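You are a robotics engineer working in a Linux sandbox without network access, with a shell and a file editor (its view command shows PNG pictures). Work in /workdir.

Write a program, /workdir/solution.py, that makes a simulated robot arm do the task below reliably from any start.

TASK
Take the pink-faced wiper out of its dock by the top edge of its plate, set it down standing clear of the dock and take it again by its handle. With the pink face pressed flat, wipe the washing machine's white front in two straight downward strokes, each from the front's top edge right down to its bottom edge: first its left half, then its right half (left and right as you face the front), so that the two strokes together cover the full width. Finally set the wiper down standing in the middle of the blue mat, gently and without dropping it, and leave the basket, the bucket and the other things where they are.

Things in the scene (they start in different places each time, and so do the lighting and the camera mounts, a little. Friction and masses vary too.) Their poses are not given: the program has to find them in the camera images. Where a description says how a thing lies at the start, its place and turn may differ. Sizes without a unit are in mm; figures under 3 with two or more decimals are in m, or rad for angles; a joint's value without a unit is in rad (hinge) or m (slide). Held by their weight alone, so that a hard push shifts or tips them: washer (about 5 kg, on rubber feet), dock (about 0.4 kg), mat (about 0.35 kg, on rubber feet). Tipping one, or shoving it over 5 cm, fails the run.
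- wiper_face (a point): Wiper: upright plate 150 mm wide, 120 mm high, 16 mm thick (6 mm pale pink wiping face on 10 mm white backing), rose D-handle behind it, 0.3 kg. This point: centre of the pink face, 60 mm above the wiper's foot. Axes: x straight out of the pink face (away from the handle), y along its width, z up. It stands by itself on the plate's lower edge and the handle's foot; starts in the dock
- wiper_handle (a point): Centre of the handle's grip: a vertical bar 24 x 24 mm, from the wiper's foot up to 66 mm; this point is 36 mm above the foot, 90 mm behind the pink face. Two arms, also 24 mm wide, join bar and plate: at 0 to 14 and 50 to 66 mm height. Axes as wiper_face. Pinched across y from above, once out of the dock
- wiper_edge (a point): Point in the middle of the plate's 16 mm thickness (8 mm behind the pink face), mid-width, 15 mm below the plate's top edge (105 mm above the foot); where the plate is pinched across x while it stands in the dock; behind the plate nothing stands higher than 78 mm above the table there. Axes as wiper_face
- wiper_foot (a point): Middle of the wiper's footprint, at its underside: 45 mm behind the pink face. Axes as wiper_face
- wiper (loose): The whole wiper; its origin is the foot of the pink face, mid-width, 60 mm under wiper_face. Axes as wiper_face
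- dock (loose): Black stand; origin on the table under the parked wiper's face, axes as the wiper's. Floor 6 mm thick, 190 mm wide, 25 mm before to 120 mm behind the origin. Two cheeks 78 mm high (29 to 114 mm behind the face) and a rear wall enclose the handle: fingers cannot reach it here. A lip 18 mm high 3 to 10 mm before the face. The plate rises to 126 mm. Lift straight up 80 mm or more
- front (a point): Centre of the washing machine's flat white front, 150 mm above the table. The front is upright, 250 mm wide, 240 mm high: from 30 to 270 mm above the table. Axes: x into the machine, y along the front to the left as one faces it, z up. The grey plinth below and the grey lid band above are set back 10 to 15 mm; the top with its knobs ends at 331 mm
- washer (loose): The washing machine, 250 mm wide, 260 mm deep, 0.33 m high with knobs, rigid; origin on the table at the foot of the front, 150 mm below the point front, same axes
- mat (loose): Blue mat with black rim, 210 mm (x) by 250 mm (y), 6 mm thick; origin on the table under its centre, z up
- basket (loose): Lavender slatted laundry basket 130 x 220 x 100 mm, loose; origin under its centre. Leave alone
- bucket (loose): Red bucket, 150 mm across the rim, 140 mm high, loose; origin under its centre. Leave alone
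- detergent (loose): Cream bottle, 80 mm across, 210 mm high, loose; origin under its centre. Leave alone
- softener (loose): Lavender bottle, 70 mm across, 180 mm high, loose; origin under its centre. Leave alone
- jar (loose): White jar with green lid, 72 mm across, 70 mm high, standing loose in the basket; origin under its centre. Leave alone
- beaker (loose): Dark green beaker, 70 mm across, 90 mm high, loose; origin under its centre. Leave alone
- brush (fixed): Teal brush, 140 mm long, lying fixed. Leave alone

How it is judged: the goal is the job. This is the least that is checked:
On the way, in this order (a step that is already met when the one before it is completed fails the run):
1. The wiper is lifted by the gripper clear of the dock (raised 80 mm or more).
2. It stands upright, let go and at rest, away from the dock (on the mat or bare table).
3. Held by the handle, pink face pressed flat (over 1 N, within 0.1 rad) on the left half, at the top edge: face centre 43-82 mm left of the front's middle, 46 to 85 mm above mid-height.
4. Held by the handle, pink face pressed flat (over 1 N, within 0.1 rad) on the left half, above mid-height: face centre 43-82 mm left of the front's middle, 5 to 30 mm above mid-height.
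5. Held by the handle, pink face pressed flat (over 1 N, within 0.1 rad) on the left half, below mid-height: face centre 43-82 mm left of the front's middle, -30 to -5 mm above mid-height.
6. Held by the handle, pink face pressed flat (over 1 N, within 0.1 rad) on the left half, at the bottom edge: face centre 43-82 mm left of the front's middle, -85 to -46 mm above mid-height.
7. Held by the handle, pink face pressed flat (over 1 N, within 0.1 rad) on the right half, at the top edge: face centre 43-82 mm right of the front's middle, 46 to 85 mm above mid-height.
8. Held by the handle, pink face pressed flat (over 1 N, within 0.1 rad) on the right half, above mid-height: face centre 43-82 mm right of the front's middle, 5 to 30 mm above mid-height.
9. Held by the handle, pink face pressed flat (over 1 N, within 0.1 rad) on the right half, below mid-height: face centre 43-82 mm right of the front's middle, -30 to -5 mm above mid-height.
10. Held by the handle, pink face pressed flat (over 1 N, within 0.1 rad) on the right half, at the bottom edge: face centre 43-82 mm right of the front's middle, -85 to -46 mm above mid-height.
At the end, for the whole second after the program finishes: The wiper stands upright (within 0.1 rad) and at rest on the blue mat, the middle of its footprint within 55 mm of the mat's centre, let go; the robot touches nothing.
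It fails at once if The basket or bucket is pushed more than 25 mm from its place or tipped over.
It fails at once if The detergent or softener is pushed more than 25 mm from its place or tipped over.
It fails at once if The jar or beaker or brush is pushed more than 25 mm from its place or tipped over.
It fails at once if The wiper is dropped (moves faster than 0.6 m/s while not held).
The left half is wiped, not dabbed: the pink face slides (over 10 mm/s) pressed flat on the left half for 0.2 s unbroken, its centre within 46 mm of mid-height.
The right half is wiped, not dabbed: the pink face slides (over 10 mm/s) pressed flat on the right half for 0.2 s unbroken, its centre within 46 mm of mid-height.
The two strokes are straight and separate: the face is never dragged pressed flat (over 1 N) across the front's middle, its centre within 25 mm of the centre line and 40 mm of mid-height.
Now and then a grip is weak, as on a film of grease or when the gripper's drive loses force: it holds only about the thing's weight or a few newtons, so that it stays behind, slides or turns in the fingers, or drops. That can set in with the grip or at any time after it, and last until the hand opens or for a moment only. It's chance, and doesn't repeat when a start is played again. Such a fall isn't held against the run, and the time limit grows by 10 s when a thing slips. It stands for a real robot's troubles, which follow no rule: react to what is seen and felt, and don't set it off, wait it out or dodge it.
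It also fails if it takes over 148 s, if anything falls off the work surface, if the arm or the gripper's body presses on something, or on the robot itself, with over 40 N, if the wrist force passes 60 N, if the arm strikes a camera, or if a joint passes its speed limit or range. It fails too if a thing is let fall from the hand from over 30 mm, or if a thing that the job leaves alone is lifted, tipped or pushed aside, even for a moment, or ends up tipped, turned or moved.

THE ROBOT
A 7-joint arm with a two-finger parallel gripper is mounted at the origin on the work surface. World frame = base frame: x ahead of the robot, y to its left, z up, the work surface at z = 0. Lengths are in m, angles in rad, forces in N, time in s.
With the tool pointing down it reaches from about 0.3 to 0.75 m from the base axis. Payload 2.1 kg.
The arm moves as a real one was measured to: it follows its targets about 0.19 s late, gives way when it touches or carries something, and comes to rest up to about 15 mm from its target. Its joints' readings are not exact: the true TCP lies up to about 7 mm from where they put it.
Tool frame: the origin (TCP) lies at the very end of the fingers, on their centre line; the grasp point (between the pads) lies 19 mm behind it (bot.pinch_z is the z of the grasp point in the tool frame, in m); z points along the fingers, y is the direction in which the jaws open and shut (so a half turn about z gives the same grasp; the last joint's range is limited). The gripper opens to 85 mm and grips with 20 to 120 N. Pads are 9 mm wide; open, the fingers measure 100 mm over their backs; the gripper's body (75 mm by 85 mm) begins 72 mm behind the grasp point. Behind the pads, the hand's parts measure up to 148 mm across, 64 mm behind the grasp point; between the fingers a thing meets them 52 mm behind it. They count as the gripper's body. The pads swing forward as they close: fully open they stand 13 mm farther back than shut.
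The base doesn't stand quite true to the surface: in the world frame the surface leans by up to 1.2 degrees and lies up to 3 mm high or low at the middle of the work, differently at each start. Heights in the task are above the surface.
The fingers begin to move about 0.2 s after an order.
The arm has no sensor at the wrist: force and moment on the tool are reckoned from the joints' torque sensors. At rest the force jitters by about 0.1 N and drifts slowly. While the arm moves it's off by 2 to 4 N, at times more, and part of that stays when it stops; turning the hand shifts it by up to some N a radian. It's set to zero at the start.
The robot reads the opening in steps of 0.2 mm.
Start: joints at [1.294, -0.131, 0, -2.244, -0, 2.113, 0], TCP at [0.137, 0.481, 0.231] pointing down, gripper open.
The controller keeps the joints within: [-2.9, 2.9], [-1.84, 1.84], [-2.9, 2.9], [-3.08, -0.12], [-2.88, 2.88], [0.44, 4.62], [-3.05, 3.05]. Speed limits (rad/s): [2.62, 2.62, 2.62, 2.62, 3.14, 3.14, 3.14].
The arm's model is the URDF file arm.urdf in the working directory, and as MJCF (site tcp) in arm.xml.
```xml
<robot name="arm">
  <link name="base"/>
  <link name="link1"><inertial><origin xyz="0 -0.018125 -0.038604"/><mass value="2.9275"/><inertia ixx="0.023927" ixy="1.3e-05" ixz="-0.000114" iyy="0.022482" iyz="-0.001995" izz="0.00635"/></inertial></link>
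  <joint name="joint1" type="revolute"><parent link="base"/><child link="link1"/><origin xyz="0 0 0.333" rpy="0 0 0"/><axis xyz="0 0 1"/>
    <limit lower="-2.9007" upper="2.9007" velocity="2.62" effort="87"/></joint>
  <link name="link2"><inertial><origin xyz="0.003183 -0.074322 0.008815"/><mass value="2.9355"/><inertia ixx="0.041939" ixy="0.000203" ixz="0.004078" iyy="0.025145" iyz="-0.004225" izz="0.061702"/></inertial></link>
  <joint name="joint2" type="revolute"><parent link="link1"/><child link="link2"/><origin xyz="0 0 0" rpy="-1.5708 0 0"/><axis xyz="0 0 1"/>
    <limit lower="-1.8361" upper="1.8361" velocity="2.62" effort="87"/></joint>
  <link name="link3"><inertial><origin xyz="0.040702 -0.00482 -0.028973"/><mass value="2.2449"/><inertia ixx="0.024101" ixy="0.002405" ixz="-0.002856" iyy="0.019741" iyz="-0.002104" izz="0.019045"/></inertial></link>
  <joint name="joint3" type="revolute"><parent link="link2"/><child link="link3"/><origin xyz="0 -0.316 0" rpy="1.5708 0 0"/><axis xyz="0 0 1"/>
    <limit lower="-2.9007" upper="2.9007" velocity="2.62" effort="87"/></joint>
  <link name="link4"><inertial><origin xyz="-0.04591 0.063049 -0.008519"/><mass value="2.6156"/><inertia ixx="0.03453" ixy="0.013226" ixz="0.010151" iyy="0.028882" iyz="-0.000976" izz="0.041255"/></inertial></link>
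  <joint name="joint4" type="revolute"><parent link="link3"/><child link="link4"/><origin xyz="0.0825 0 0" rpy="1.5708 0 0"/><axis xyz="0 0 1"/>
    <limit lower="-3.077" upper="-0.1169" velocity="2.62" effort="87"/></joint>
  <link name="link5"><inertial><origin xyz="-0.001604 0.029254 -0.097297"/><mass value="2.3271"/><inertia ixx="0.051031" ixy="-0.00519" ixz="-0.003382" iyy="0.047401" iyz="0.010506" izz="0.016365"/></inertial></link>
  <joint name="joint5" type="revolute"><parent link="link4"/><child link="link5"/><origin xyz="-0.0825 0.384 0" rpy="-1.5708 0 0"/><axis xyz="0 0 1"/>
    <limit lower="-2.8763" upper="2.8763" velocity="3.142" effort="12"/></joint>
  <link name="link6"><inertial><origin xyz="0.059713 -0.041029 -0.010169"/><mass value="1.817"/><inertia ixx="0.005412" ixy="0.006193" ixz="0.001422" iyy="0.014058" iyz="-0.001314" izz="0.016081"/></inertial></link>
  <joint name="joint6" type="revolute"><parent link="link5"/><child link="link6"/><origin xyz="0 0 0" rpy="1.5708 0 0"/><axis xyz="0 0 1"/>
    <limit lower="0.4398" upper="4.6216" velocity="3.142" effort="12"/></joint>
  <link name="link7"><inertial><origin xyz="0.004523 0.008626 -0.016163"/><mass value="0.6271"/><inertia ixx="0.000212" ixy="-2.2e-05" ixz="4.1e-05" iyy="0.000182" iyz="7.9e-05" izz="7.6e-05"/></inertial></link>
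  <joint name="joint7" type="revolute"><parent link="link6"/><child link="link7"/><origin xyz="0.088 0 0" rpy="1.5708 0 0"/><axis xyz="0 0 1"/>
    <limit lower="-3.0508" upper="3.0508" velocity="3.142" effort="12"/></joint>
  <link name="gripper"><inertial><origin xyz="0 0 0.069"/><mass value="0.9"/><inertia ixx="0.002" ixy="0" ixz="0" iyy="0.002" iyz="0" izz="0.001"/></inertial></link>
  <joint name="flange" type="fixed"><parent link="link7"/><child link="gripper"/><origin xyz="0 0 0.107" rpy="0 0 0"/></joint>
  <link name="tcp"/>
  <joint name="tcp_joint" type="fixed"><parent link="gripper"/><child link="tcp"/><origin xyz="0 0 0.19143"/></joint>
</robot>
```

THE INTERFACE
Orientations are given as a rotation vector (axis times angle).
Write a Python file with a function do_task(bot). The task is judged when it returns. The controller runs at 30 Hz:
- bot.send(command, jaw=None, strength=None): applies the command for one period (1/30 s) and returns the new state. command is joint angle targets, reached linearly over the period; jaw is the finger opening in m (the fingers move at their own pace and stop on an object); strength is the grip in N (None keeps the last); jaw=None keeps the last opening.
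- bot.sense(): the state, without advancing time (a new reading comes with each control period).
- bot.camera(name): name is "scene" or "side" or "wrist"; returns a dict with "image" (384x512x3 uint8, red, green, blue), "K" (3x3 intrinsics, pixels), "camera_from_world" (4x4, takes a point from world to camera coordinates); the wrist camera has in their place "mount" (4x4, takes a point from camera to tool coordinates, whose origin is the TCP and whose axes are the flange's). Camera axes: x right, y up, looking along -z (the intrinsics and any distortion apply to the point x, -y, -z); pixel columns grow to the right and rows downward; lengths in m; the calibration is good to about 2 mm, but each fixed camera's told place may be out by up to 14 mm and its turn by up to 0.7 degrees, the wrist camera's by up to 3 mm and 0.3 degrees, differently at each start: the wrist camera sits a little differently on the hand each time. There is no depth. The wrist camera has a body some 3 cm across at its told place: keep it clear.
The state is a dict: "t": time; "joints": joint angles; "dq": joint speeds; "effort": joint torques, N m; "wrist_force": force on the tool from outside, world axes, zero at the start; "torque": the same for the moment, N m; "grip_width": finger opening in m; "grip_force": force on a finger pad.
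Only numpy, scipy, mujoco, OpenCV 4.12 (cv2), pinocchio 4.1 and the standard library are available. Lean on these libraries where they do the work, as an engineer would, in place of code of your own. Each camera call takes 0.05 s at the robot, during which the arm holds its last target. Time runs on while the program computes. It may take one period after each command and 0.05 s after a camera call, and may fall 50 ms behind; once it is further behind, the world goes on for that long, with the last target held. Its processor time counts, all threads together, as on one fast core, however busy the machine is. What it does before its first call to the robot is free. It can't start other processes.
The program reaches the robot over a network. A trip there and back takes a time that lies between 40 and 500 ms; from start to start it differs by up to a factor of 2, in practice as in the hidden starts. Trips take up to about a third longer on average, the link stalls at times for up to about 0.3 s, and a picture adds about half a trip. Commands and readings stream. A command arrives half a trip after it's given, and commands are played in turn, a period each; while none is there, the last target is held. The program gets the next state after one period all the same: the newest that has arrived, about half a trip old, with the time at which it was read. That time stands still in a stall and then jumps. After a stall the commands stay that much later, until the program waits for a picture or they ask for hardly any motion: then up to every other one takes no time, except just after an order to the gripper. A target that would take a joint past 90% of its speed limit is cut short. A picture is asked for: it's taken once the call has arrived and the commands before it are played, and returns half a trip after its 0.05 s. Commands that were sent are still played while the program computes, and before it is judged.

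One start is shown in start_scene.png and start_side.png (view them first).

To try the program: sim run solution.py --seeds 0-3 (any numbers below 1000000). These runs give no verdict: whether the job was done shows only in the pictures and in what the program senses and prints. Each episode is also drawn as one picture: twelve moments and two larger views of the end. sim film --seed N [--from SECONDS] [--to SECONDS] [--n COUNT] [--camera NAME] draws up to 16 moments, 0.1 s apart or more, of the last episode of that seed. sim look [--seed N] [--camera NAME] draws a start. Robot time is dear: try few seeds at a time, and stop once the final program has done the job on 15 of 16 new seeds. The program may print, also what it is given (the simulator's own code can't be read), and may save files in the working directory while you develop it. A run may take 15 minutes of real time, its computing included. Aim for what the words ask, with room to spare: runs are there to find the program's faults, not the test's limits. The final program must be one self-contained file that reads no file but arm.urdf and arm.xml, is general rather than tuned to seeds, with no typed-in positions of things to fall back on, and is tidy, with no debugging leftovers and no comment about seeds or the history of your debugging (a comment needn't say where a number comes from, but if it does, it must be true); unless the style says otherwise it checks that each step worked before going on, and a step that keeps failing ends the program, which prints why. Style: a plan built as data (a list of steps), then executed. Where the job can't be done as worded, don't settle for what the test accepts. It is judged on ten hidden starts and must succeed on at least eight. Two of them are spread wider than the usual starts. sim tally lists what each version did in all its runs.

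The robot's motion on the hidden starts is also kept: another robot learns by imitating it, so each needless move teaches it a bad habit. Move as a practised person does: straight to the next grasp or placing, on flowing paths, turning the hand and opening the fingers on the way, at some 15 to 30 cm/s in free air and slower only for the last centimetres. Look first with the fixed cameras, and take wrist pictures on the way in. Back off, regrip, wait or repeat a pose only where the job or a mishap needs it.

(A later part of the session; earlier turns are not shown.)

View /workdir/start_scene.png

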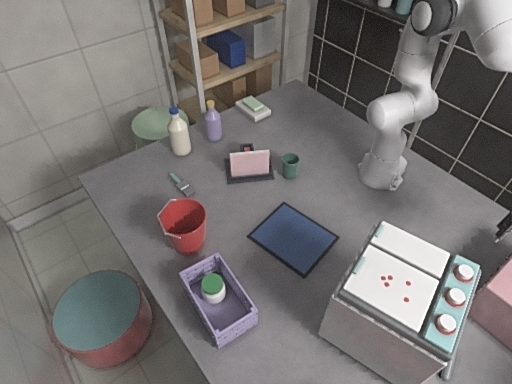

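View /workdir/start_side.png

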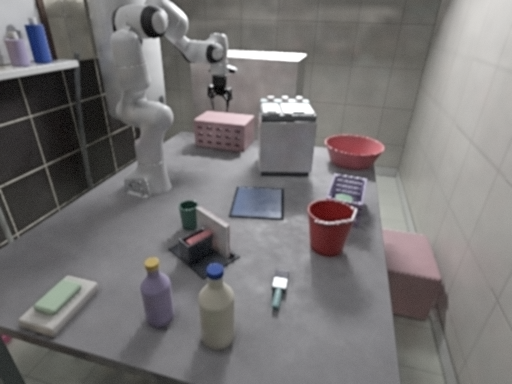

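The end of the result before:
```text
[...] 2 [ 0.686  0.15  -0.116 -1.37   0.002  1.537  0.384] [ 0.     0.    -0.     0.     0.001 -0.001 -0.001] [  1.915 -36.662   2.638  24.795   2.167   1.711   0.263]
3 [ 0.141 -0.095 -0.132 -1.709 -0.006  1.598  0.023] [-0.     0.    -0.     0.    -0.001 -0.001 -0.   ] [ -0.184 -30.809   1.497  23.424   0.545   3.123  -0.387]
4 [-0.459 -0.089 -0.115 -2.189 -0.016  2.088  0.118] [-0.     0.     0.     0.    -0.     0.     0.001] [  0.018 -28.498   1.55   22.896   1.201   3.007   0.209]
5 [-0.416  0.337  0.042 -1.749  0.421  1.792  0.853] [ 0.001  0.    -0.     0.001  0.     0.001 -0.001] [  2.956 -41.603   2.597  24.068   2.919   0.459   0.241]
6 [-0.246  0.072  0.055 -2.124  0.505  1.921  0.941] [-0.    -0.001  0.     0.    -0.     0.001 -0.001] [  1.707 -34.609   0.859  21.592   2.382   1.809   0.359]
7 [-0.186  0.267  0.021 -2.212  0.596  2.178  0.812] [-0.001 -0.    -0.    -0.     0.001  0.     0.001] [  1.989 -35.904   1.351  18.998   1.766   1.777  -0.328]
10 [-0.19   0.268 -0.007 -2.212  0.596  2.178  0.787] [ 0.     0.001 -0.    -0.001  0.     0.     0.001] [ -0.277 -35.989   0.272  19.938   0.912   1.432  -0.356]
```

```bash
cd /workdir; python3 - <<'E'
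s=open('dev/p1_vision.py').read()
s=s.replace("            print(round(quality,2),end=' | ')\n","")
s=s.replace("WRIST_ERROR = np.repeat([0.002, 0.003], 3)","WRIST_ERROR = np.repeat([0.004, 0.008], 3)")
s=s.replace('''        self.x = np.zeros(30)
''','''        self.x = np.zeros(30)
        self.frame = np.eye(4)
''')
s=s.replace('''    best = moves[np.argmax(total)]
''','''    extent = np.abs(moves).max(0) + 1e-9
    best = moves[np.argmax((total + 1) * (1 - 0.04 * norm(moves / extent) ** 2))]
''')
s+='''
    def look(self, view, hiding, docked=False):
        """Fold in a wrist picture. hiding: bodies that cover part of it, as the arm has them."""
        slot = self.SLOT["wrist"]
        covariance = np.linalg.inv(self.information)
        covariance[slot:], covariance[:, slot:] = 0, 0
        covariance[slot:, slot:] = np.diag(self.WRIST_ERROR ** 2)
        self.information = np.linalg.inv(covariance)
        self.x[slot:] = 0
        things = self.things(self.x)
        groups = {WASHER: {}, MAT: {}, **({DOCK: {WIPER: DOCK_SEAT}} if docked else {})}
        hint = {**things, **hiding}
        for body, parts in groups.items():
            parts = {**parts, body: np.eye(4)}
            T = edge_vote(view, view.pose, parts, things[body], NEAR_MOVES, hint)
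            T = rigid_fit(view, view.pose, parts, T, np.repeat([0.005, 0.015], 3), (3,), hint)[1]
            hint.update({part: T @ P for part, P in parts.items()})
        self.update({"wrist": view}, (2.5, 2.5), docked, seen_from(view.pose, hiding),
                    [(view, seen_from(view.pose, hint))])
        self.frame = view.pose @ inverse(self.camera("wrist", view, self.x))

    def __getitem__(self, body):
        return self.frame @ {**self.things(self.x), **self.clutter}[body]

    def obstacles(self):
        return {body: self[body] for body in (WASHER, DOCK, *self.clutter)}


'''
s=s.replace('''(0.12, 0.03))
''','''(0.12, 0.03))
NEAR_MOVES = twists((0.021, 0.003), (0.021, 0.003), (0.008, 0.004), 0, 0, (0.025, 0.025))
''')
open('dev/p1_vision.py','w').write(s)
E
cat > dev/p2_arm.py <<'E'
# ---------------------------------------------------------------- arm

DT = 1 / 30
LIMITS = np.array([[-2.9, 2.9], [-1.84, 1.84], [-2.9, 2.9], [-3.08, -0.12], [-2.88, 2.88],
                   [0.44, 4.62], [-3.05, 3.05]])
# The arm's impedance (in the joints and at the flange) and friction, fitted to its motion.
JOINT_STIFFNESS = np.diag([40.8, 27.1, 51.9, 29.7, 33.9, 26.1, 7.1])
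JOINT_DAMPING = np.diag([5.9, 7.2, 6.7, 6.7, 3.9, 2.1, 0.9])
FLANGE_STIFFNESS = np.repeat([400.0, 12.5], 3)
FLANGE_DAMPING = np.repeat([36.0, 1.8], 3)
FRICTION = np.array([0.74, 1.08, 0.61, 0.94, 0.84, 0.80, 0.27])
TORQUE_BIAS = np.array([0, 0.28, -0.06, 0.25, -0.08, 0.11, 0.015])

FAST, NEAR, SLOW = 0.27, 0.14, 0.04
TURN_RATE = 1.2


class Kinematics:
    def __init__(self):
        self.model = mujoco.MjModel.from_xml_path("arm.xml")
        self.data = mujoco.MjData(self.model)

    def forward(self, q):
        self.data.qpos[:] = q
        mujoco.mj_kinematics(self.model, self.data)
        T = np.eye(4)
        T[:3, :3], T[:3, 3] = self.data.site_xmat[0].reshape(3, 3), self.data.site_xpos[0]
        return T

    def jacobian(self, point):
        """Jacobian of a world point on the hand, at the joints last given to forward."""
        mujoco.mj_comPos(self.model, self.data)
        J = np.zeros((6, 7))
        mujoco.mj_jac(self.model, self.data, J[:3], J[3:], point, self.model.nbody - 1)
        return J

    def link(self, name):
        """A link's pose at the joints last given to forward."""
        body, T = self.data.body(name), np.eye(4)
        T[:3, :3], T[:3, 3] = body.xmat.reshape(3, 3), body.xpos
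        return T

    def inertia_times(self, ddq):
        torque = np.zeros(7)
        mujoco.mj_forward(self.model, self.data)
        mujoco.mj_mulM(self.model, self.data, torque, ddq)
        return torque

    def solve(self, T, q, rounds=2):
        """Joints near q that put the tool at T, with the elbow kept upright."""
        for _ in range(rounds):
            now = self.forward(q)
            J = np.vstack([self.jacobian(now[:3, 3]), 0.1 * np.eye(7)[2]])
            miss = np.append(difference(T, now), -0.1 * q[2])
            step = np.linalg.solve(J.T @ J + 1e-5 * np.eye(7), J.T @ miss)
            q = np.clip(q + step / max(1, np.abs(step).max() / 0.4), *(LIMITS + [0.08, -0.08]).T)
        return q


class Path:
    """Straight legs (pose, speed) from a start pose, blended into one smooth motion."""

    def __init__(self, start, legs, blend=0.55):
        poses = [start] + [T for T, _ in legs]
        self.start, self.blend = start, blend
        self.steps = np.array([difference(B, A) for A, B in zip(poses, poses[1:])])
        self.spans = np.maximum(norm(self.steps[:, :3]) / [speed for _, speed in legs],
                                norm(self.steps[:, 3:]) / TURN_RATE) + 1e-6
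        self.knots = np.append(0, np.cumsum(self.spans))
        self.duration = self.knots[-1] + blend

    def __call__(self, t):
        w = self.blend
        u = np.clip(t - self.knots, 0, w)
        ramp = (u * u / (2 * w) + w / (4 * np.pi ** 2) * (np.cos(2 * np.pi * u / w) - 1)
                + np.maximum(t - self.knots - w, 0))
        T = self.start
        for step in self.steps * (-np.diff(ramp) / self.spans)[:, None]:
            T = nudged(T, step[:3], step[3:])
        return T


class Arm:
    """Streams joint targets that make the compliant arm follow a reference tool pose."""

    def __init__(self, bot, kinematics):
        self.bot, self.kin = bot, kinematics
        self.state = bot.sense()
        self.q, self.dq = np.array(self.state["joints"]), np.zeros(7)
        self.goal = self.kin.forward(self.q)
        self.sliding = np.zeros(7)
        self.loads = {}
        self.load_torque = np.zeros(7)
        self.jaw, self.strength = 0.085, 100
        self.delay = 0.4
        self.forces = deque([np.zeros(3)], maxlen=5)

    @property
    def tool(self):
        return self.kin.forward(self.state["joints"])

    @property
    def force(self):
        return np.mean(self.forces, 0)

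    def picture(self, name):
        if name == "wrist":
            self.hold(0.1)
        shot = self.bot.camera(name)
        self.state = self.bot.sense()
        return View(shot, self.tool if name == "wrist" else None)

    def tick(self, T):
        """One period towards T. loads are (world force, tool point) pairs the hand exerts."""
        q = self.kin.solve(T, self.q)
        dq = (q - self.q) / DT
        self.kin.forward(q)
        J = self.kin.jacobian(self.kin.link("gripper")[:3, 3])
        load = sum(self.kin.jacobian(apply(T, point))[:3].T @ force
                   for force, point in self.loads.values())
        self.load_torque += 0.25 * (load - self.load_torque)
        self.sliding = np.clip(self.sliding + np.clip((q - self.q) / 0.0012, -0.4, 0.4), -1, 1)
        torque = (JOINT_DAMPING @ dq + J.T @ (FLANGE_DAMPING * (J @ dq))
                  + self.kin.inertia_times((dq - self.dq) / DT)
                  + FRICTION * self.sliding + self.load_torque - TORQUE_BIAS)
        stiffness = JOINT_STIFFNESS + J.T @ (FLANGE_STIFFNESS[:, None] * J)
        target = np.clip(q + np.linalg.solve(stiffness, torque), *(LIMITS + [0.04, -0.04]).T)
        self.goal, self.q, self.dq = T, q, dq
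        self.state = self.bot.send(target, self.jaw, self.strength)
        self.forces.append(self.state["wrist_force"])

    def hold(self, seconds, until=None):
        for _ in range(round(seconds / DT)):
            self.tick(self.goal)
            if until and until():
                return True
        return False

    def move(self, legs, until=None, blend=0.55):
        """Follow the legs; brake and return True as soon as until() holds."""
        path = Path(self.goal, legs, blend)
        t, rate, stopped = 0.0, 1.0, False
        while t < path.duration and rate > 0:
            t += rate * DT
            self.tick(path(t))
            stopped = stopped or bool(until and until())
            if stopped:
                rate -= 0.008 / max(np.abs(self.dq).max() / rate / 15, 0.02)
        return stopped


E
cat > dev/p3_job.py <<'E'
# ---------------------------------------------------------------- the job

PINCH = 0.0187
LEAN = 0.38
WEIGHT = 2.9
PRESS = 8.0
STROKE_SIDE, STROKE_TOP, STROKE_BOTTOM = 0.0625, 0.222, 0.078
STANDOFF = 0.025

Grip = namedtuple("Grip", "name tool width opening standoff")
DOWN = pose(rotvec=np.pi * X)
EDGE = Grip("edge", pose([-0.008, 0, 0.105], -np.pi / 2 * Z) @ DOWN @ pose(PINCH * Z),
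            0.016, 0.058, 0.085)
HANDLE = Grip("handle", pose([-0.090, 0, 0.038], -LEAN * Y) @ pose(rotvec=np.pi * Z) @ DOWN
              @ pose(PINCH * Z), 0.024, 0.062, 0.095)

SLIP_MOVES = twists((0.008, 0.001), (0.002, 0.002), (0.008, 0.001), 0, (0.06, 0.015), 0)


class Job:
    def __init__(self, bot):
        self.arm = Arm(bot, Kinematics())
        self.world = self.wiper = self.grip = self.in_hand = None

    def log(self, *a):
        print("%.1f" % self.arm.state["t"], *a)

    def hand(self):
        return {hand_outline(self.arm.state["grip_width"]): self.arm.tool}

    def survey(self):
        views = {name: self.arm.picture(name) for name in ("scene", "side")}
        self.world = World(views)
        self.wiper = self.world[DOCK] @ DOCK_SEAT

    def take(self, grip):
        arm = self.arm
        look = self.wiper @ grip.tool @ pose(-grip.standoff * Z)
        arm.jaw = grip.opening
        A = arm.goal
        if grip is EDGE:
            d = difference(look, A)
            legs = [(nudged(A, d[:3] * [.1, .1, 0] + 0.17 * Z, d[3:] * .15), FAST),
                    (nudged(A, d[:3] * [.55, .55, 0] + 0.17 * Z, d[3:] * .6), FAST), (look, FAST)]
        else:
            legs = [(nudged(A, 0.075 * Z), NEAR), (look, FAST)]
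        arm.move(legs)
        view = arm.picture("wrist")
        hand = self.hand()
        if grip is EDGE:
            self.world.look(view, hand, docked=True)
            self.wiper = self.world[DOCK] @ DOCK_SEAT
        T = edge_vote(view, view.pose, {WIPER: np.eye(4)}, self.wiper, NEAR_MOVES, hand)
        q, T = rigid_fit(view, view.pose, {WIPER: np.eye(4)}, T, [.01, .01, .005, .015, .015, .1], (4, 3, 2), hand)
        self.log("wiper", q, difference(T, self.wiper))
        self.wiper = T
        if grip is HANDLE:
            self.world.look(view, {**hand, WIPER: T})
        self.log(self.world.quality.values(), self.world.x[:12], self.world.x[24:])
        goal = self.wiper @ grip.tool
        arm.move([(goal @ pose(-0.012 * Z), NEAR), (goal, 0.06)], blend=0.45)
        arm.jaw = 0.0
        arm.hold(1.5, lambda: arm.state["grip_force"] > 15)
        self.log("grip", arm.state["grip_width"], arm.state["grip_force"], difference(arm.tool, goal))
        self.grip, self.in_hand = grip, inverse(grip.tool)
        arm.loads["weight"] = (WEIGHT * Z, apply(self.in_hand, WIPER_MIDDLE))

    def check_hand(self):
        view = self.arm.picture("wrist")
        hand = self.hand()
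        guess = view.tool @ self.in_hand @ pose([-0.09, 0, 0.038])
        parts = {WIPER: pose([0.09, 0, -0.038])}
        T = edge_vote(view, view.pose, parts, guess, SLIP_MOVES, hand)
        q, T = rigid_fit(view, view.pose, parts, T, [.005, .003, .005, .02, .05, .02], (5, 3, 2), hand)
        self.log("in hand", q, difference(inverse(guess) @ T, np.eye(4)))
        T = T @ parts[WIPER]
        self.in_hand = inverse(view.tool) @ T
        before = self.world[WASHER]
        self.world.look(view, {**hand, WIPER: T})
        self.log(self.world.quality.values(), difference(self.world[WASHER], before), self.world.x[24:])

    def on_mat(self):
        mat = self.world[MAT]
        return mat @ pose(MAT_TOP * Z, (heading(self.world[WASHER]) - heading(mat)) * Z) @ pose(-FOOT)

    def stand(self):
        arm = self.arm
        A = arm.goal
        goal = self.on_mat() @ inverse(self.in_hand)
        if self.grip is EDGE:
            legs = [(nudged(A, 0.04 * Z), NEAR), (nudged(A, 0.15 * Z), 0.2), (nudged(goal, 0.12 * Z), FAST), (nudged(goal, 0.02 * Z), 0.2)]
        else:
            back = nudged(A, -0.03 * self.world[WASHER][:3, 0] + 0.01 * Z)
            arm.move([(back, NEAR), (nudged(goal, 0.035 * Z), 0.2)])
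            self.check_hand()
            goal = self.on_mat() @ inverse(self.in_hand)
            legs = [(nudged(goal, 0.012 * Z), NEAR)]
        arm.move(legs + [(nudged(goal, 0.004 * Z), SLOW), (nudged(goal, -0.01 * Z), 0.02)])
        arm.hold(0.5)
        self.log("down", difference(arm.tool, goal), arm.force)
        self.wiper = arm.tool @ self.in_hand
        arm.loads.clear()
        arm.jaw = HANDLE.opening
        arm.move([(arm.tool, SLOW)], blend=0.2)
        arm.hold(1, lambda: arm.state["grip_width"] > self.grip.width + 0.01)

    def on_front(self, side, height, gap=0.0):
        return self.world[WASHER] @ pose([-gap, side * STROKE_SIDE, height]) @ pose(-FACE) @ inverse(self.in_hand)

    def wipe(self, side):
        arm = self.arm
        into = self.world[WASHER][:3, 0]
        first = nudged(arm.goal, 0.035 * Z) if side > 0 else nudged(arm.goal, -0.03 * into + 0.005 * Z)
        arm.move([(first, NEAR), (self.on_front(side, STROKE_TOP, STANDOFF), 0.22)])
        self.check_hand()
        base = arm.force
        arm.move([(self.on_front(side, STROKE_TOP), 0.06)], blend=0.35)
        arm.loads["press"] = (PRESS * into, apply(self.in_hand, FACE))
        arm.hold(0.8)
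        W = inverse(self.world[WASHER])
        self.log("top", difference(W @ arm.tool @ self.in_hand @ pose(FACE), np.eye(4)), W[:3, :3] @ (arm.force - base))
        arm.move([(self.on_front(side, STROKE_BOTTOM), 0.09)], blend=0.45)
        arm.hold(0.6)
        self.log("bottom", difference(W @ arm.tool @ self.in_hand @ pose(FACE), np.eye(4)), W[:3, :3] @ (arm.force - base))
        del arm.loads["press"]

    def leave(self):
        self.arm.move([(self.arm.goal @ pose(-0.095 * Z), NEAR)])
        self.arm.picture("wrist")


def do_task(bot):
    job = Job(bot)
    job.survey()
    job.take(EDGE)
    job.stand()
    job.take(HANDLE)
    job.wipe(1)
    job.wipe(-1)
    job.stand()
    job.leave()
E
cat > dev/p9_dev.py <<'E'


# ---- development recorder (not part of the solution)
import pickle as _pk, time as _tm, traceback as _tb
np.set_printoptions(precision=4, suppress=True, linewidth=200)
_do = do_task
_LOG = dict(ticks=[], pics=[], notes=[])
_tick = Arm.tick
def _rec_tick(self, T):
    _tick(self, T); _LOG['ticks'][-1].update(goal=T, q=self.q, loads={k: v for k, v in self.loads.items()}, delay=self.delay)
Arm.tick = _rec_tick
class _Bot:
    def __init__(s, b): s.b = b; s.pinch_z = b.pinch_z
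    def sense(s): return s.b.sense()
    def send(s, q, jaw=None, strength=None):
        st = s.b.send(q, jaw, strength); _LOG['ticks'].append(dict(cmd=np.array(q), jaw=jaw, s=st)); return st
    def camera(s, n):
        c = s.b.camera(n); _LOG['pics'].append((n, c, s.b.sense(), len(_LOG['ticks']))); return c
def do_task(bot):
    try: _do(_Bot(bot))
    except Exception: print(_tb.format_exc())
    _pk.dump(_LOG, open('/workdir/data/last.pkl', 'wb'))
E
cat > dev/build.sh <<'E'
cd /workdir; cat dev/p0_head.py dev/p1_vision.py dev/p2_arm.py dev/p3_job.py > solution.py; cat solution.py dev/p9_dev.py > dev/run.py
E
cat > dev/go.sh <<'E'
cd /workdir; sh dev/build.sh
for s in "$@"; do sim run ${PROG:-dev/run.py} --seeds $s; n=$(ls data | grep -c "^r${s}_"); mv data/last.pkl data/r${s}_$n.pkl; done
E
sh dev/go.sh 3
```

```text
seed 3: ran (39.49 s, 0.17 s of it while the program computed)
  peaks (forces smoothed over 0.04 s; joint_speed as a share of its limit): {'wrist_N': 12.46, 'joint_speed': 0.35}
  printed:
    5.8 wiper 0.8079470198675497 [-0.0001 -0.0001 -0.0003 -0.0011  0.0006  0.0002]
    5.8 dict_values([np.float64(0.0), np.float64(0.6551724137931034), np.float64(0.6428571428571429), np.float64(0.9133858267716536)]) [-0.0015 -0.0024 -0.0178  0.5162  0.1492  1.749   0.571  -0.0571  0.5737  0.4366 -0.2803  0.8744] [-0.0017  0.0002  0.0011  0.0089 -0.0005 -0.0114]
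    7.9 grip 0.014049 60.31102211964445 [ 0.0014  0.0008  0.0005 -0.0017 -0.0018  0.0017]
    12.5 down [ 0.0002  0.0012  0.0056 -0.0002 -0.003   0.0014] [-6.5749 -2.0508  9.1514]
    16.2 wiper 0.9205298013245033 [-0.0054 -0.0041 -0.0051  0.0002 -0.0059 -0.0027]
    16.2 dict_values([np.float64(0.0), np.float64(0.7916666666666666)]) [-0.0019 -0.0035 -0.0187  0.5173  0.1471  1.7498  0.5722 -0.0591  0.5769  0.438  -0.2823  0.8752] [-0.0014  0.0024  0.0018  0.0048  0.004  -0.0053]
    18.2 grip 0.022077 83.44253845085771 [-0.      0.0006  0.0012 -0.0004 -0.0015  0.0007]
    20.5 in hand 0.813953488372093 [ 0.0018 -0.0016  0.0017 -0.0076  0.009   0.005 ]
    20.5 dict_values([np.float64(0.65), np.float64(0.7272727272727273)]) [ 0.0021  0.005   0.007   0.0025 -0.0029  0.0049] [-0.0016  0.0001 -0.0031  0.0027  0.0069 -0.0082]
    22.2 top [ 0.0015  0.0632  0.2221  0.0018 -0.0014  0.0019] [-8.0196 -0.3229  0.4656]
    24.8 bottom [ 0.0042  0.0625  0.079   0.0009 -0.0038  0.0065] [-7.1438  0.4989  2.8409]
    27.1 in hand 0.8350515463917526 [-0.      0.0001 -0.      0.0033 -0.0011  0.0028]
    27.1 dict_values([np.float64(0.8571428571428571), np.float64(0.6666666666666666)]) [ 0.0054 -0.0021 -0.0026 -0.0017  0.0005 -0.006 ] [-0.0045  0.0009 -0.0013  0.0041  0.0057 -0.0024]
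    28.6 top [ 0.0024 -0.0631  0.222  -0.0016 -0.0003  0.0016] [-7.8525 -0.7487 -0.2773]
    31.3 bottom [ 0.005  -0.0611  0.0799 -0.0003 -0.0038  0.0111] [-6.2596  0.8572  4.0603]
    33.4 in hand 0.8163265306122449 [ 0.      0.     -0.      0.0004  0.0007  0.0004]
    33.4 dict_values([np.float64(0.0), np.float64(0.7333333333333333)]) [-0.006  -0.0001 -0.0022  0.0015  0.0047 -0.0008] [-0.0004  0.0015  0.0007  0.0023  0.0009 -0.0014]
    35.6 down [-0.0006 -0.0001  0.0017  0.0003 -0.0021  0.001 ] [-4.1534 -4.1741  2.1251]
seed 3 drawn, picture: /workdir/pics/film_14_3.png
1 run
```

```bash
cd /workdir; cat > dev/show.py <<'E'
import sys; sys.path.insert(0,'dev'); sys.path.insert(0,'.')
import pickle,cv2,numpy as np; from plot import plot; import solution as S
L=pickle.load(open(f'data/{sys.argv[1]}.pkl','rb')); K=S.Kinematics(); tk=L['ticks']
t=np.array([k['s']['t'] for k in tk]); T=[K.forward(k['s']['joints']) for k in tk]; G=[k['goal'] for k in tk]
P=np.array([a[:3,3] for a in T]); Pg=np.array([a[:3,3] for a in G]); q=np.array([k['s']['joints'] for k in tk]); qr=np.array([k['q'] for k in tk])
cuts=sorted(set([p[3] for p in L['pics']]+[len(tk)])); E=[]
for i in range(len(tk)):
    lo=max(0,i-24); j=lo+np.argmin(np.linalg.norm(Pg[lo:i+1]-P[i],axis=1)+.05*np.linalg.norm(qr[lo:i+1]-q[i],axis=1)); 
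    e=S.difference(T[i],G[j]); d=Pg[min(j+1,len(tk)-1)]-Pg[max(j-1,0)]
    if np.linalg.norm(d)>.002: d/=np.linalg.norm(d); e[:3]-=d*(d@e[:3])
    E.append(e)
E=np.array(E); V=[]
for k in tk: a=K.forward(k['s']['joints']); V.append(np.linalg.norm(K.jacobian(a[:3,3])[:3]@k['s']['dq']))
m=np.ones(len(t),bool)
if len(sys.argv)>2: m=(t>float(sys.argv[2]))&(t<float(sys.argv[3]))
g=lambda n:np.array([k['s'][n] for k in tk])[m]
plot([('p',t[m],P[m]),('speed',t[m],np.array(V)[m]),('err mm',t[m],E[m,:3]*1e3),('rot err',t[m],E[m,3:]),('F',t[m],g('wrist_force')),('T',t[m],g('torque')),('grip',t[m],np.c_[g('grip_width')*1e3,g('grip_force')])],'pics/z.png',H=190)
ims=[p[1]['image'][...,::-1].copy() for p in L['pics']]
for im,p in zip(ims,L['pics']): cv2.putText(im,'%.1f'%p[2]['t'],(5,20),0,.6,(0,255,255),2)
ims=ims[2:]; ims+=[ims[0]*0]*(-len(ims)%4)
cv2.imwrite('pics/z2.png',np.vstack([np.hstack(ims[i:i+4]) for i in range(0,len(ims),4)]))
E
python3 dev/show.py r3_0
```

View /workdir/pics/film_14_3.png

View /workdir/pics/z.png

View /workdir/pics/z2.png

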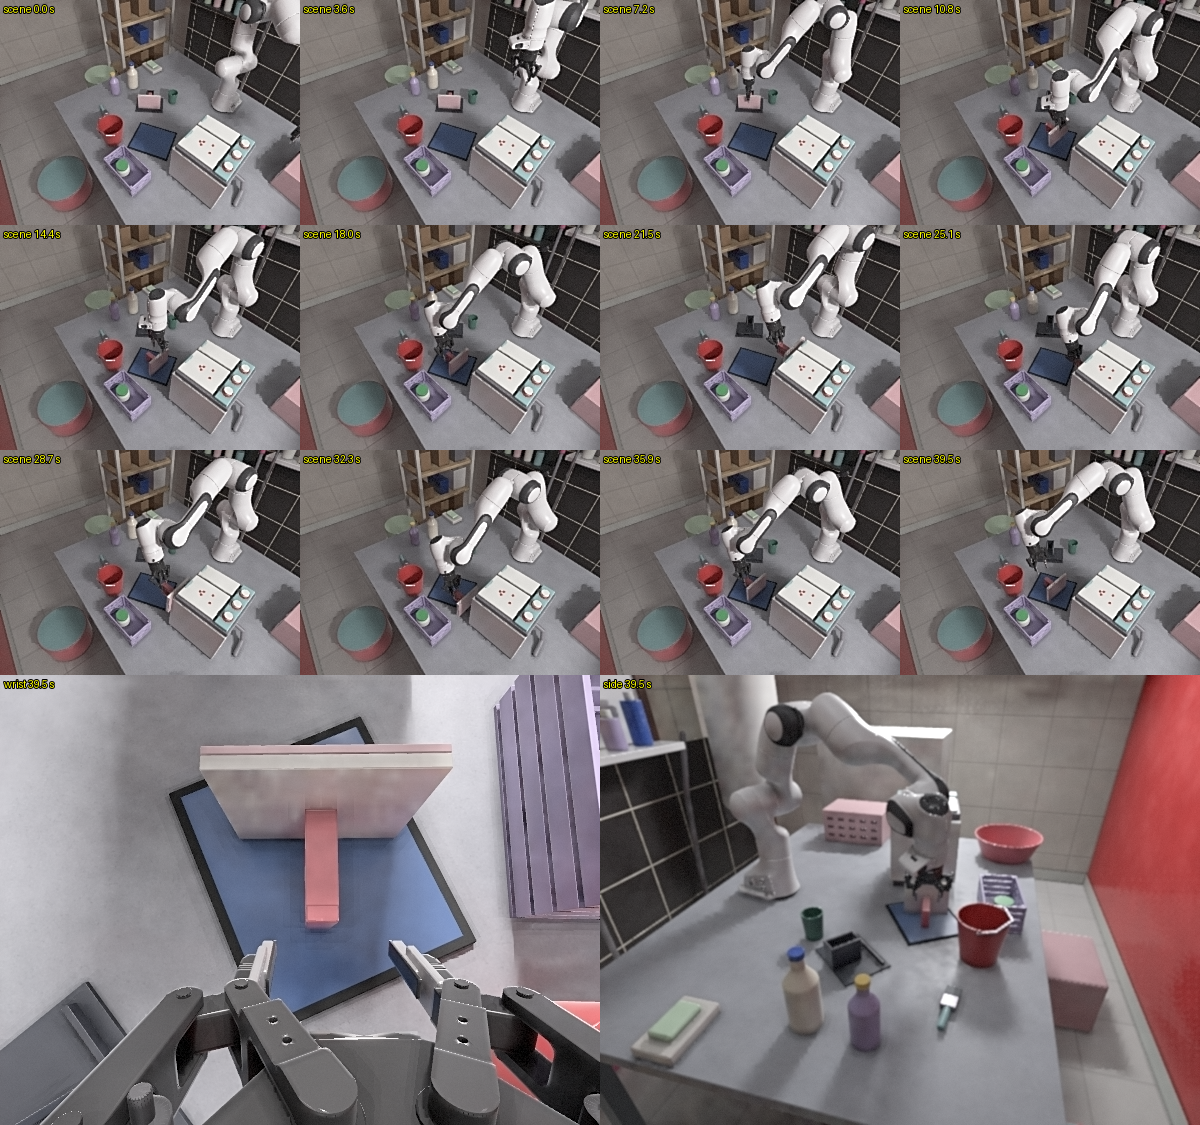

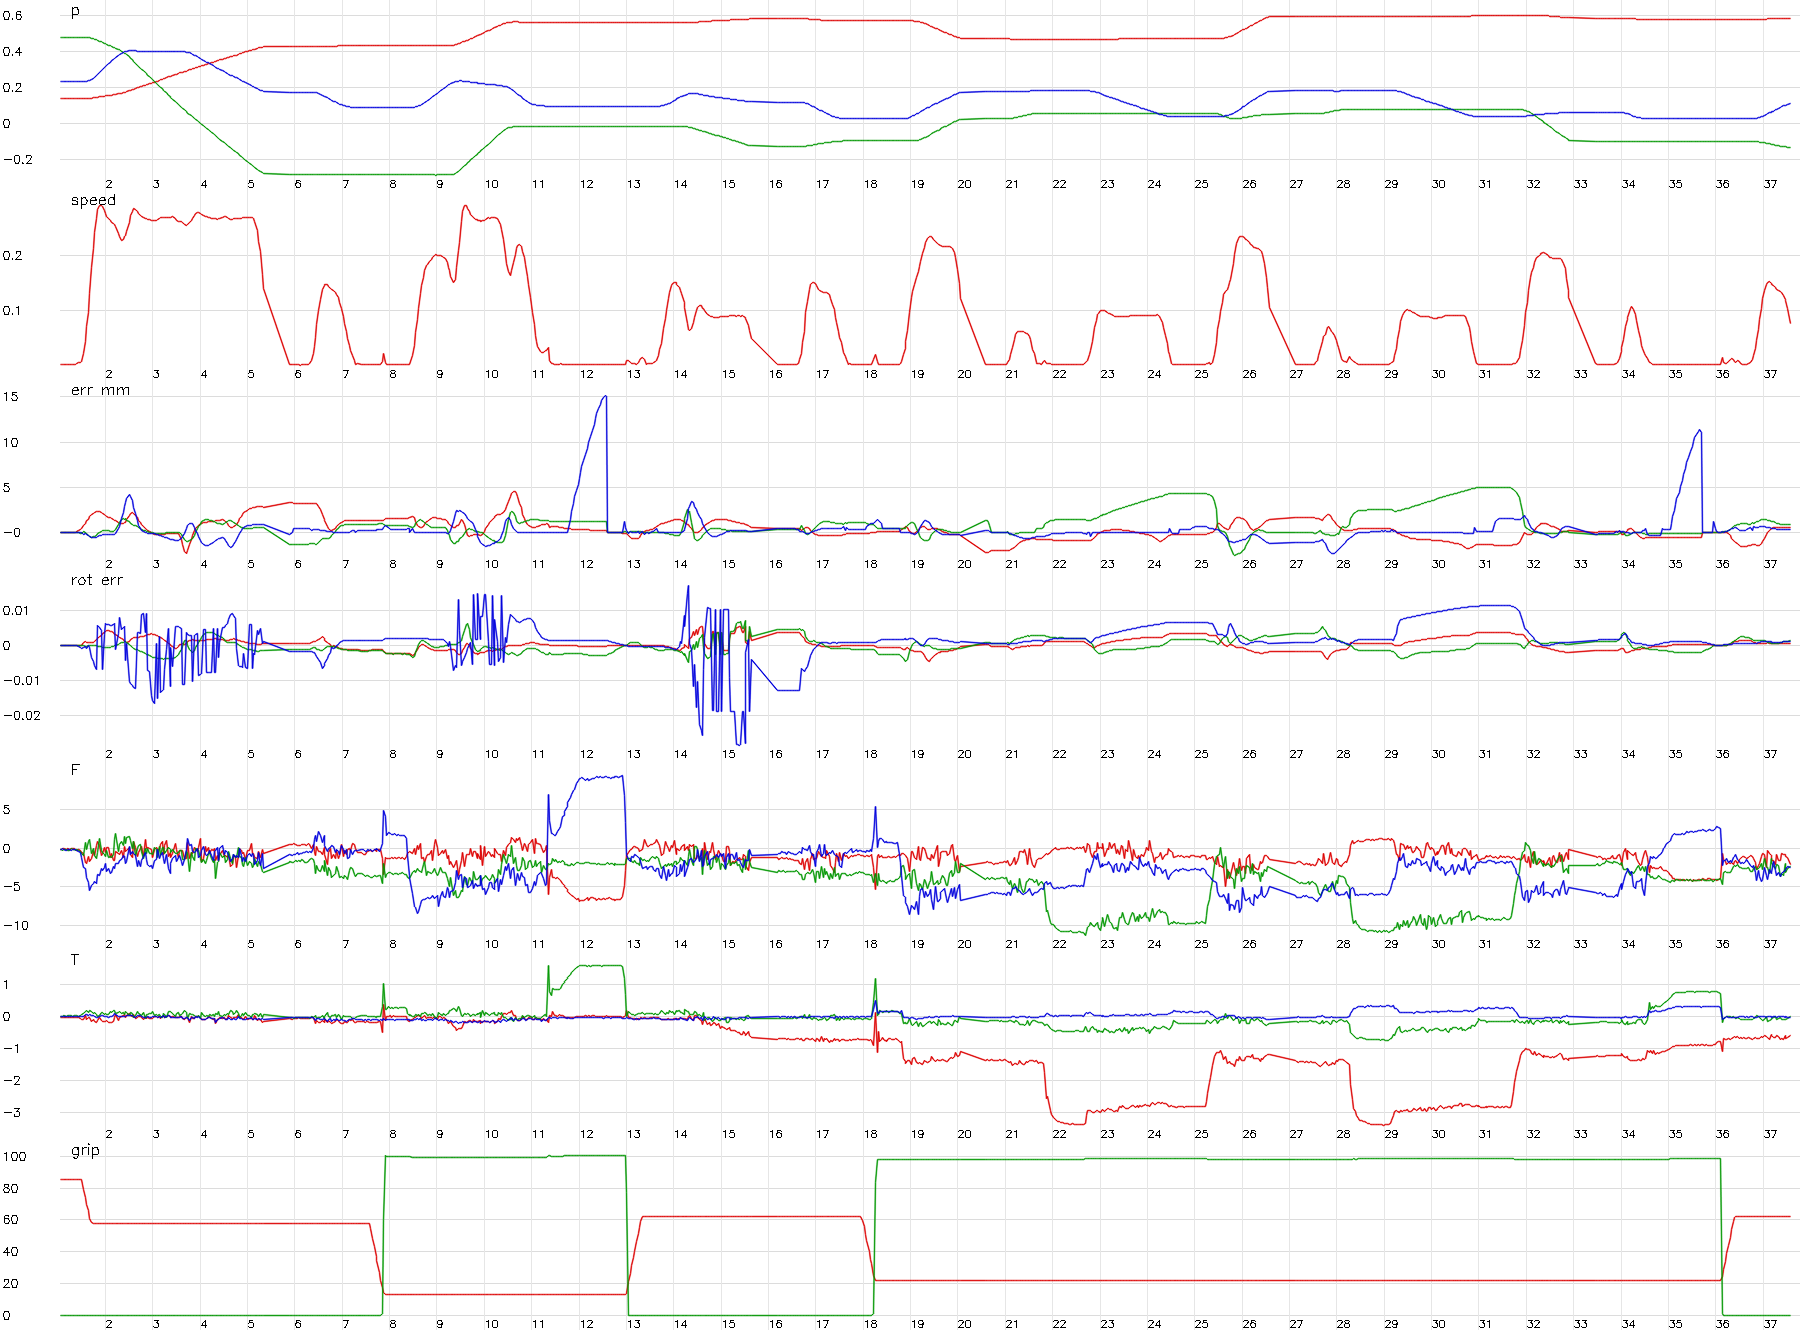

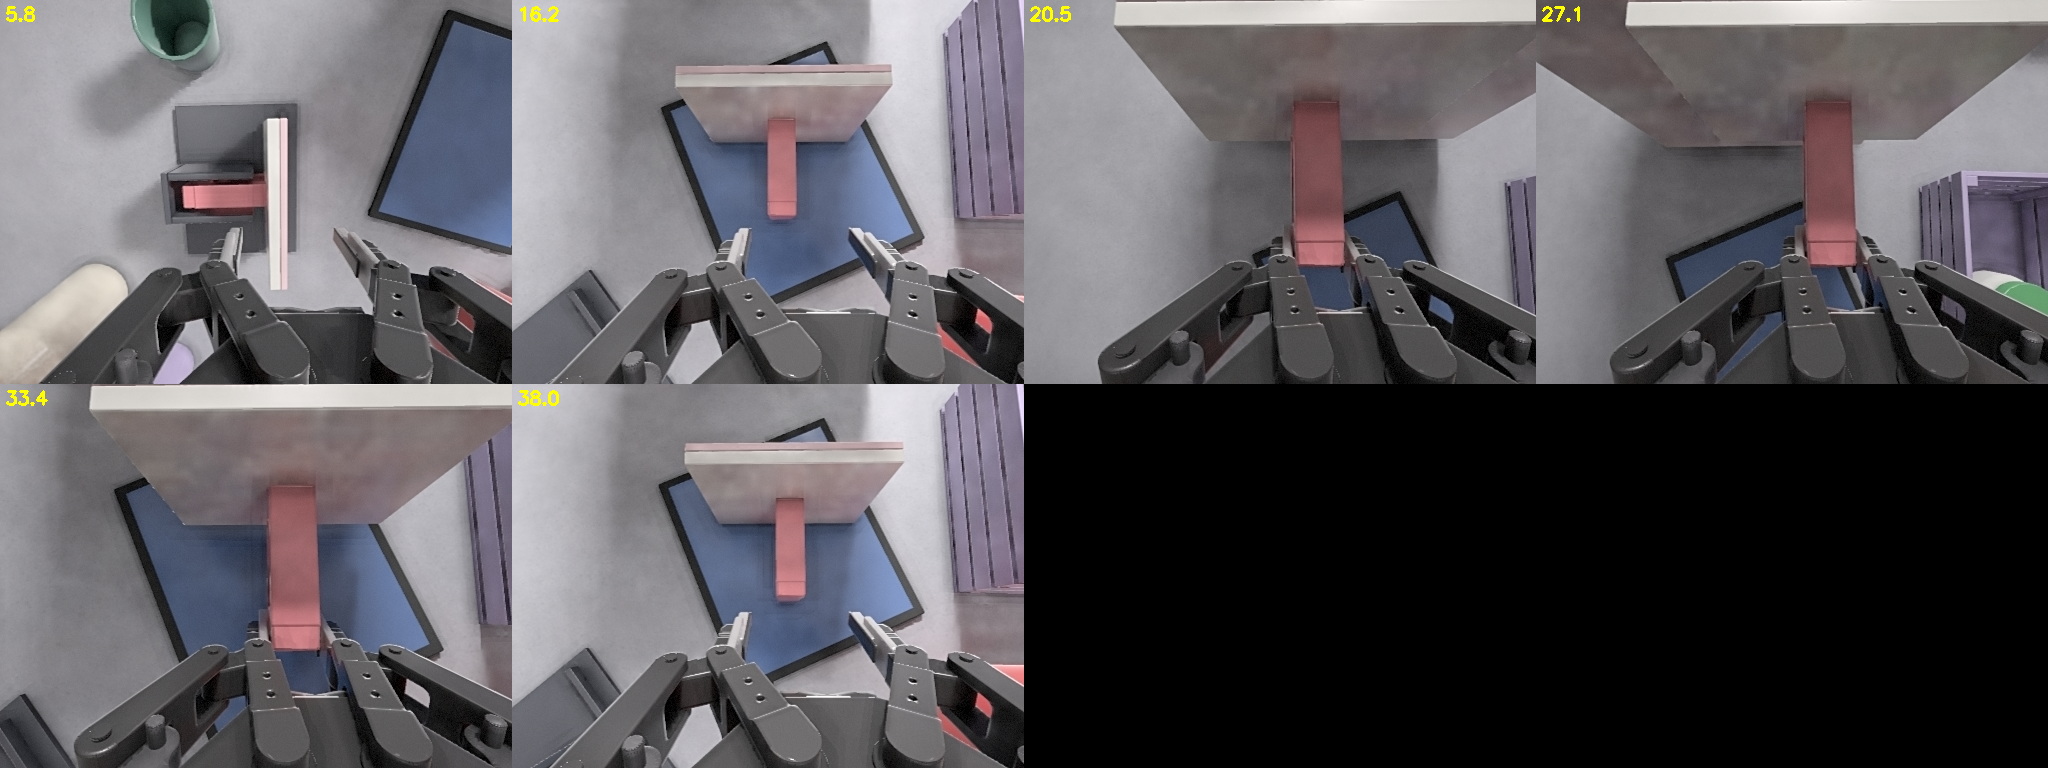

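```bash
cd /workdir; sed -i 's/^STANDOFF = 0.025/STANDOFF = 0.018/' dev/p3_job.py; sh dev/go.sh 0 2 4 6 9 | grep -v dict_values
```

```text
seed 0: ran (43.31 s, 0.18 s of it while the program computed)
  peaks (forces smoothed over 0.04 s; joint_speed as a share of its limit): {'wrist_N': 9.12, 'joint_speed': 0.38}
  printed:
    6.9 wiper 0.6754966887417219 [-0.0045  0.0014  0.0006  0.0077 -0.0047  0.0049]
    9.2 grip 0.013826 99.86926078238744 [ 0.0029  0.0007  0.0019 -0.0032 -0.0073  0.003 ]
    14.3 down [ 0.0003  0.0001 -0.0049  0.0003 -0.0013  0.0013] [ 2.9075 -6.3209  2.4367]
    18.4 wiper 0.9139072847682119 [-0.0079 -0.0064  0.0077 -0.0318 -0.0047 -0.0077]
    20.6 grip 0.022077 81.10397024487611 [-0.0001  0.0006  0.0004 -0.0001 -0.001   0.0008]
    23.4 in hand 0.7422680412371134 [ 0.0018 -0.0022  0.0021 -0.0053  0.0154  0.0114]
    24.9 top [ 0.0009  0.0615  0.219   0.0075  0.0014 -0.0006] [1.1961 3.4468 1.0049]
    27.6 bottom [ 0.0033  0.0633  0.0755  0.0013 -0.0009  0.0161] [-5.368   1.5988  3.6292]
    30.1 in hand 0.9278350515463918 [-0.0001 -0.      0.0002  0.0033 -0.0018  0.0032]
    31.7 top [ 0.0037 -0.0627  0.2192  0.0032 -0.0012  0.0021] [-5.6993 -2.1492  4.2022]
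    34.4 bottom [ 0.0048 -0.0606  0.0778 -0.0006 -0.0024  0.0174] [-6.0108 -1.7997  4.9521]
    36.7 in hand 0.8571428571428571 [ 0.0001 -0.0001 -0.0001  0.0001  0.0008 -0.0001]
    38.8 down [ 0.0003  0.0005  0.0043  0.0037 -0.0055  0.0005] [ -6.9627 -14.3558   3.4855]
seed 0 drawn, picture: /workdir/pics/film_15_0.png
1 run
seed 2: ran (44.05 s, 0.17 s of it while the program computed)
  peaks (forces smoothed over 0.04 s; joint_speed as a share of its limit): {'wrist_N': 17.05, 'joint_speed': 0.42}
  printed:
    6.9 wiper 0.8360655737704918 [-0.0001  0.0001  0.0005  0.001   0.0017 -0.0055]
    9.1 grip 0.012934 100.78493171724404 [ 0.0003  0.0006  0.0014 -0.0026 -0.0012  0.0012]
    13.8 down [ 0.0018  0.0014  0.0074 -0.     -0.0056  0.0066] [-9.8065 -1.9347 16.1829]
    18.1 wiper 0.9072847682119205 [-0.0068 -0.006  -0.0079 -0.0007  0.0018 -0.0058]
    20.5 grip 0.022077 80.41928288484769 [-0.      0.0006  0.0002 -0.0001 -0.0005  0.0005]
    23.5 in hand 0.6704545454545454 [ 0.0015 -0.0018  0.0029 -0.01    0.0269  0.0127]
    25.2 top [-0.0002  0.0611  0.2201  0.0043  0.003   0.0013] [-5.0653  0.7724  1.9744]
    27.8 bottom [ 0.0008  0.0618  0.077  -0.0046  0.0017  0.0106] [-5.793   0.4157  3.3681]
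    30.4 in hand 0.8979591836734694 [ 0.0007  0.     -0.0003  0.0043 -0.0239  0.0022]
    31.8 top [ 0.0012 -0.0635  0.221   0.0001  0.0038  0.0041] [-3.7715 -1.2452  0.1599]
    34.5 bottom [ 0.0028 -0.0622  0.0796 -0.0048 -0.0032  0.0149] [-6.8352 -1.0687  2.979 ]
    37.4 in hand 0.9183673469387755 [-0.      0.0001  0.0001  0.0005  0.0006  0.0002]
    39.5 down [ 0.0021 -0.0004  0.0039  0.0051 -0.0073 -0.0007] [-11.4794  -0.8741  12.2932]
seed 2 drawn, picture: /workdir/pics/film_16_2.png
1 run
seed 4: ran (40.88 s, 0.15 s of it while the program computed)
  peaks (forces smoothed over 0.04 s; joint_speed as a share of its limit): {'wrist_N': 8.65, 'joint_speed': 0.36}
  printed:
    6.1 wiper 0.825503355704698 [-0.0001  0.      0.0001 -0.0021  0.0006  0.0011]
    8.2 grip 0.01338 91.4285441325228 [ 0.0017  0.001   0.0004 -0.0015 -0.002   0.0014]
    12.8 down [ 0.0009  0.0014  0.004  -0.0006 -0.0046  0.0009] [-0.6104  7.3234  7.3934]
    16.6 wiper 0.9133333333333333 [-0.0043 -0.0013 -0.0055 -0.0084 -0.0078 -0.0055]
    18.8 grip 0.022746 52.42620885372162 [-0.0002  0.0016  0.0013  0.001  -0.0007  0.0011]
    21.4 in hand 0.898876404494382 [ 0.0012 -0.0014  0.0013 -0.0064  0.0084  0.0065]
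    22.9 top [ 0.0011  0.0645  0.2233  0.0017 -0.0021  0.0027] [-7.9978 -0.3069 -0.1308]
    25.6 bottom [ 0.002   0.0635  0.0805 -0.004  -0.0012  0.011 ] [-8.1528  2.0765  2.9928]
    27.9 in hand 0.8681318681318682 [-0.0003  0.      0.0004  0.0002  0.0003  0.0015]
    29.3 top [ 0.0022 -0.0627  0.223  -0.002   0.0037  0.0043] [-6.9663 -0.49   -0.5781]
    32.0 bottom [ 0.0035 -0.0597  0.0816 -0.003  -0.0021  0.0134] [-8.1509  0.5068  1.7793]
    34.5 in hand 0.8913043478260869 [ 0.0003 -0.0001 -0.0004  0.001   0.0014  0.0004]
    36.7 down [-0.0007  0.0003  0.0044  0.0018 -0.0014  0.001 ] [3.5305 4.6194 6.8764]
seed 4 drawn, picture: /workdir/pics/film_17_4.png
1 run
seed 6: ran (42.73 s, 0.19 s of it while the program computed)
  peaks (forces smoothed over 0.04 s; joint_speed as a share of its limit): {'wrist_N': 9.36, 'joint_speed': 0.31}
  printed:
    7.1 wiper 0.7181818181818181 [ 0.0003  0.0005  0.0006  0.0032 -0.003   0.0038]
    9.3 grip 0.01338 87.16927094846366 [ 0.0005  0.0008  0.0014 -0.0026 -0.0013  0.0024]
    14.1 down [ 0.0002  0.0013  0.005   0.0011 -0.0032  0.005 ] [-2.4353 -5.4985  8.0951]
    18.3 wiper 0.8211920529801324 [-0.0046 -0.0057 -0.004  -0.0077 -0.0064 -0.0117]
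    20.5 grip 0.022746 49.045416712760925 [-0.0004  0.0008  0.0012 -0.0004 -0.0006  0.0006]
    23.1 in hand 0.7731958762886598 [ 0.0027 -0.0021  0.002  -0.0072  0.0113  0.0108]
    24.6 top [ 0.0004  0.0629  0.2209 -0.0007  0.0027  0.0013] [-6.4379  1.349   1.0351]
    27.3 bottom [ 0.0021  0.0636  0.0778 -0.0007  0.0013  0.0057] [-6.6285  2.0892  3.4193]
    29.8 in hand 0.89 [-0.0001 -0.0001  0.      0.0027 -0.002   0.0037]
    31.1 top [ 0.0047 -0.0641  0.221   0.0011  0.0058  0.0081] [-3.4419 -0.3413  1.3813]
    33.8 bottom [ 0.0067 -0.0595  0.0789  0.0015 -0.0039  0.0133] [-5.4726  0.1076  3.9775]
    36.1 in hand 0.8712871287128713 [ 0.0001  0.     -0.0001  0.0005  0.0017 -0.0023]
    38.3 down [-0.0011  0.      0.0028 -0.0003 -0.0012  0.0011] [-5.9233 -9.3601  3.0853]
seed 6 drawn, picture: /workdir/pics/film_18_6.png
1 run
seed 9: ran (41.68 s, 0.17 s of it while the program computed)
  peaks (forces smoothed over 0.04 s; joint_speed as a share of its limit): {'wrist_N': 13.9, 'joint_speed': 0.37}
  printed:
    6.6 wiper 0.8277777777777777 [-0.0002  0.0009  0.0015  0.0073  0.0023  0.0077]
    8.7 grip 0.014941 31.978179584905234 [ 0.0006  0.0005  0.0013 -0.0017 -0.0026  0.002 ]
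    13.4 down [ 0.0006  0.0012  0.0051 -0.     -0.0028  0.0008] [-9.5646 -4.2715 12.5393]
    17.4 wiper 0.8933333333333333 [-0.0027 -0.0048 -0.0047  0.0011 -0.0013 -0.0094]
    19.6 grip 0.022077 83.01428298647352 [ 0.0003  0.0004  0.0007 -0.0005 -0.0016  0.0005]
    22.0 in hand 0.7040816326530612 [ 0.0023 -0.0028  0.001  -0.0079  0.0125  0.0193]
    23.4 top [ 0.0025  0.0619  0.2212  0.0003 -0.0011 -0.0011] [-5.7187 -0.1206  1.5445]
    26.0 bottom [ 0.004   0.063   0.0793  0.0005 -0.0024  0.0025] [-5.9422  1.1618  3.645 ]
    28.5 in hand 0.7959183673469388 [-0.0001  0.0001  0.0001 -0.0012 -0.0001 -0.0006]
    29.9 top [ 0.0019 -0.062   0.2205  0.0025  0.0043  0.0035] [-6.6394  0.0382  1.5123]
    32.6 bottom [ 0.004  -0.0604  0.0818  0.0016 -0.0026  0.0075] [-6.5229  0.7568  4.2054]
    35.2 in hand 0.7755102040816326 [-0.0002 -0.0001  0.0004 -0.      0.0001  0.0006]
    37.4 down [-0.0004  0.0008  0.0032  0.0003 -0.0024  0.0012] [-11.1412  -1.2018   6.3586]
seed 9 drawn, picture: /workdir/pics/film_19_9.png
1 run
```

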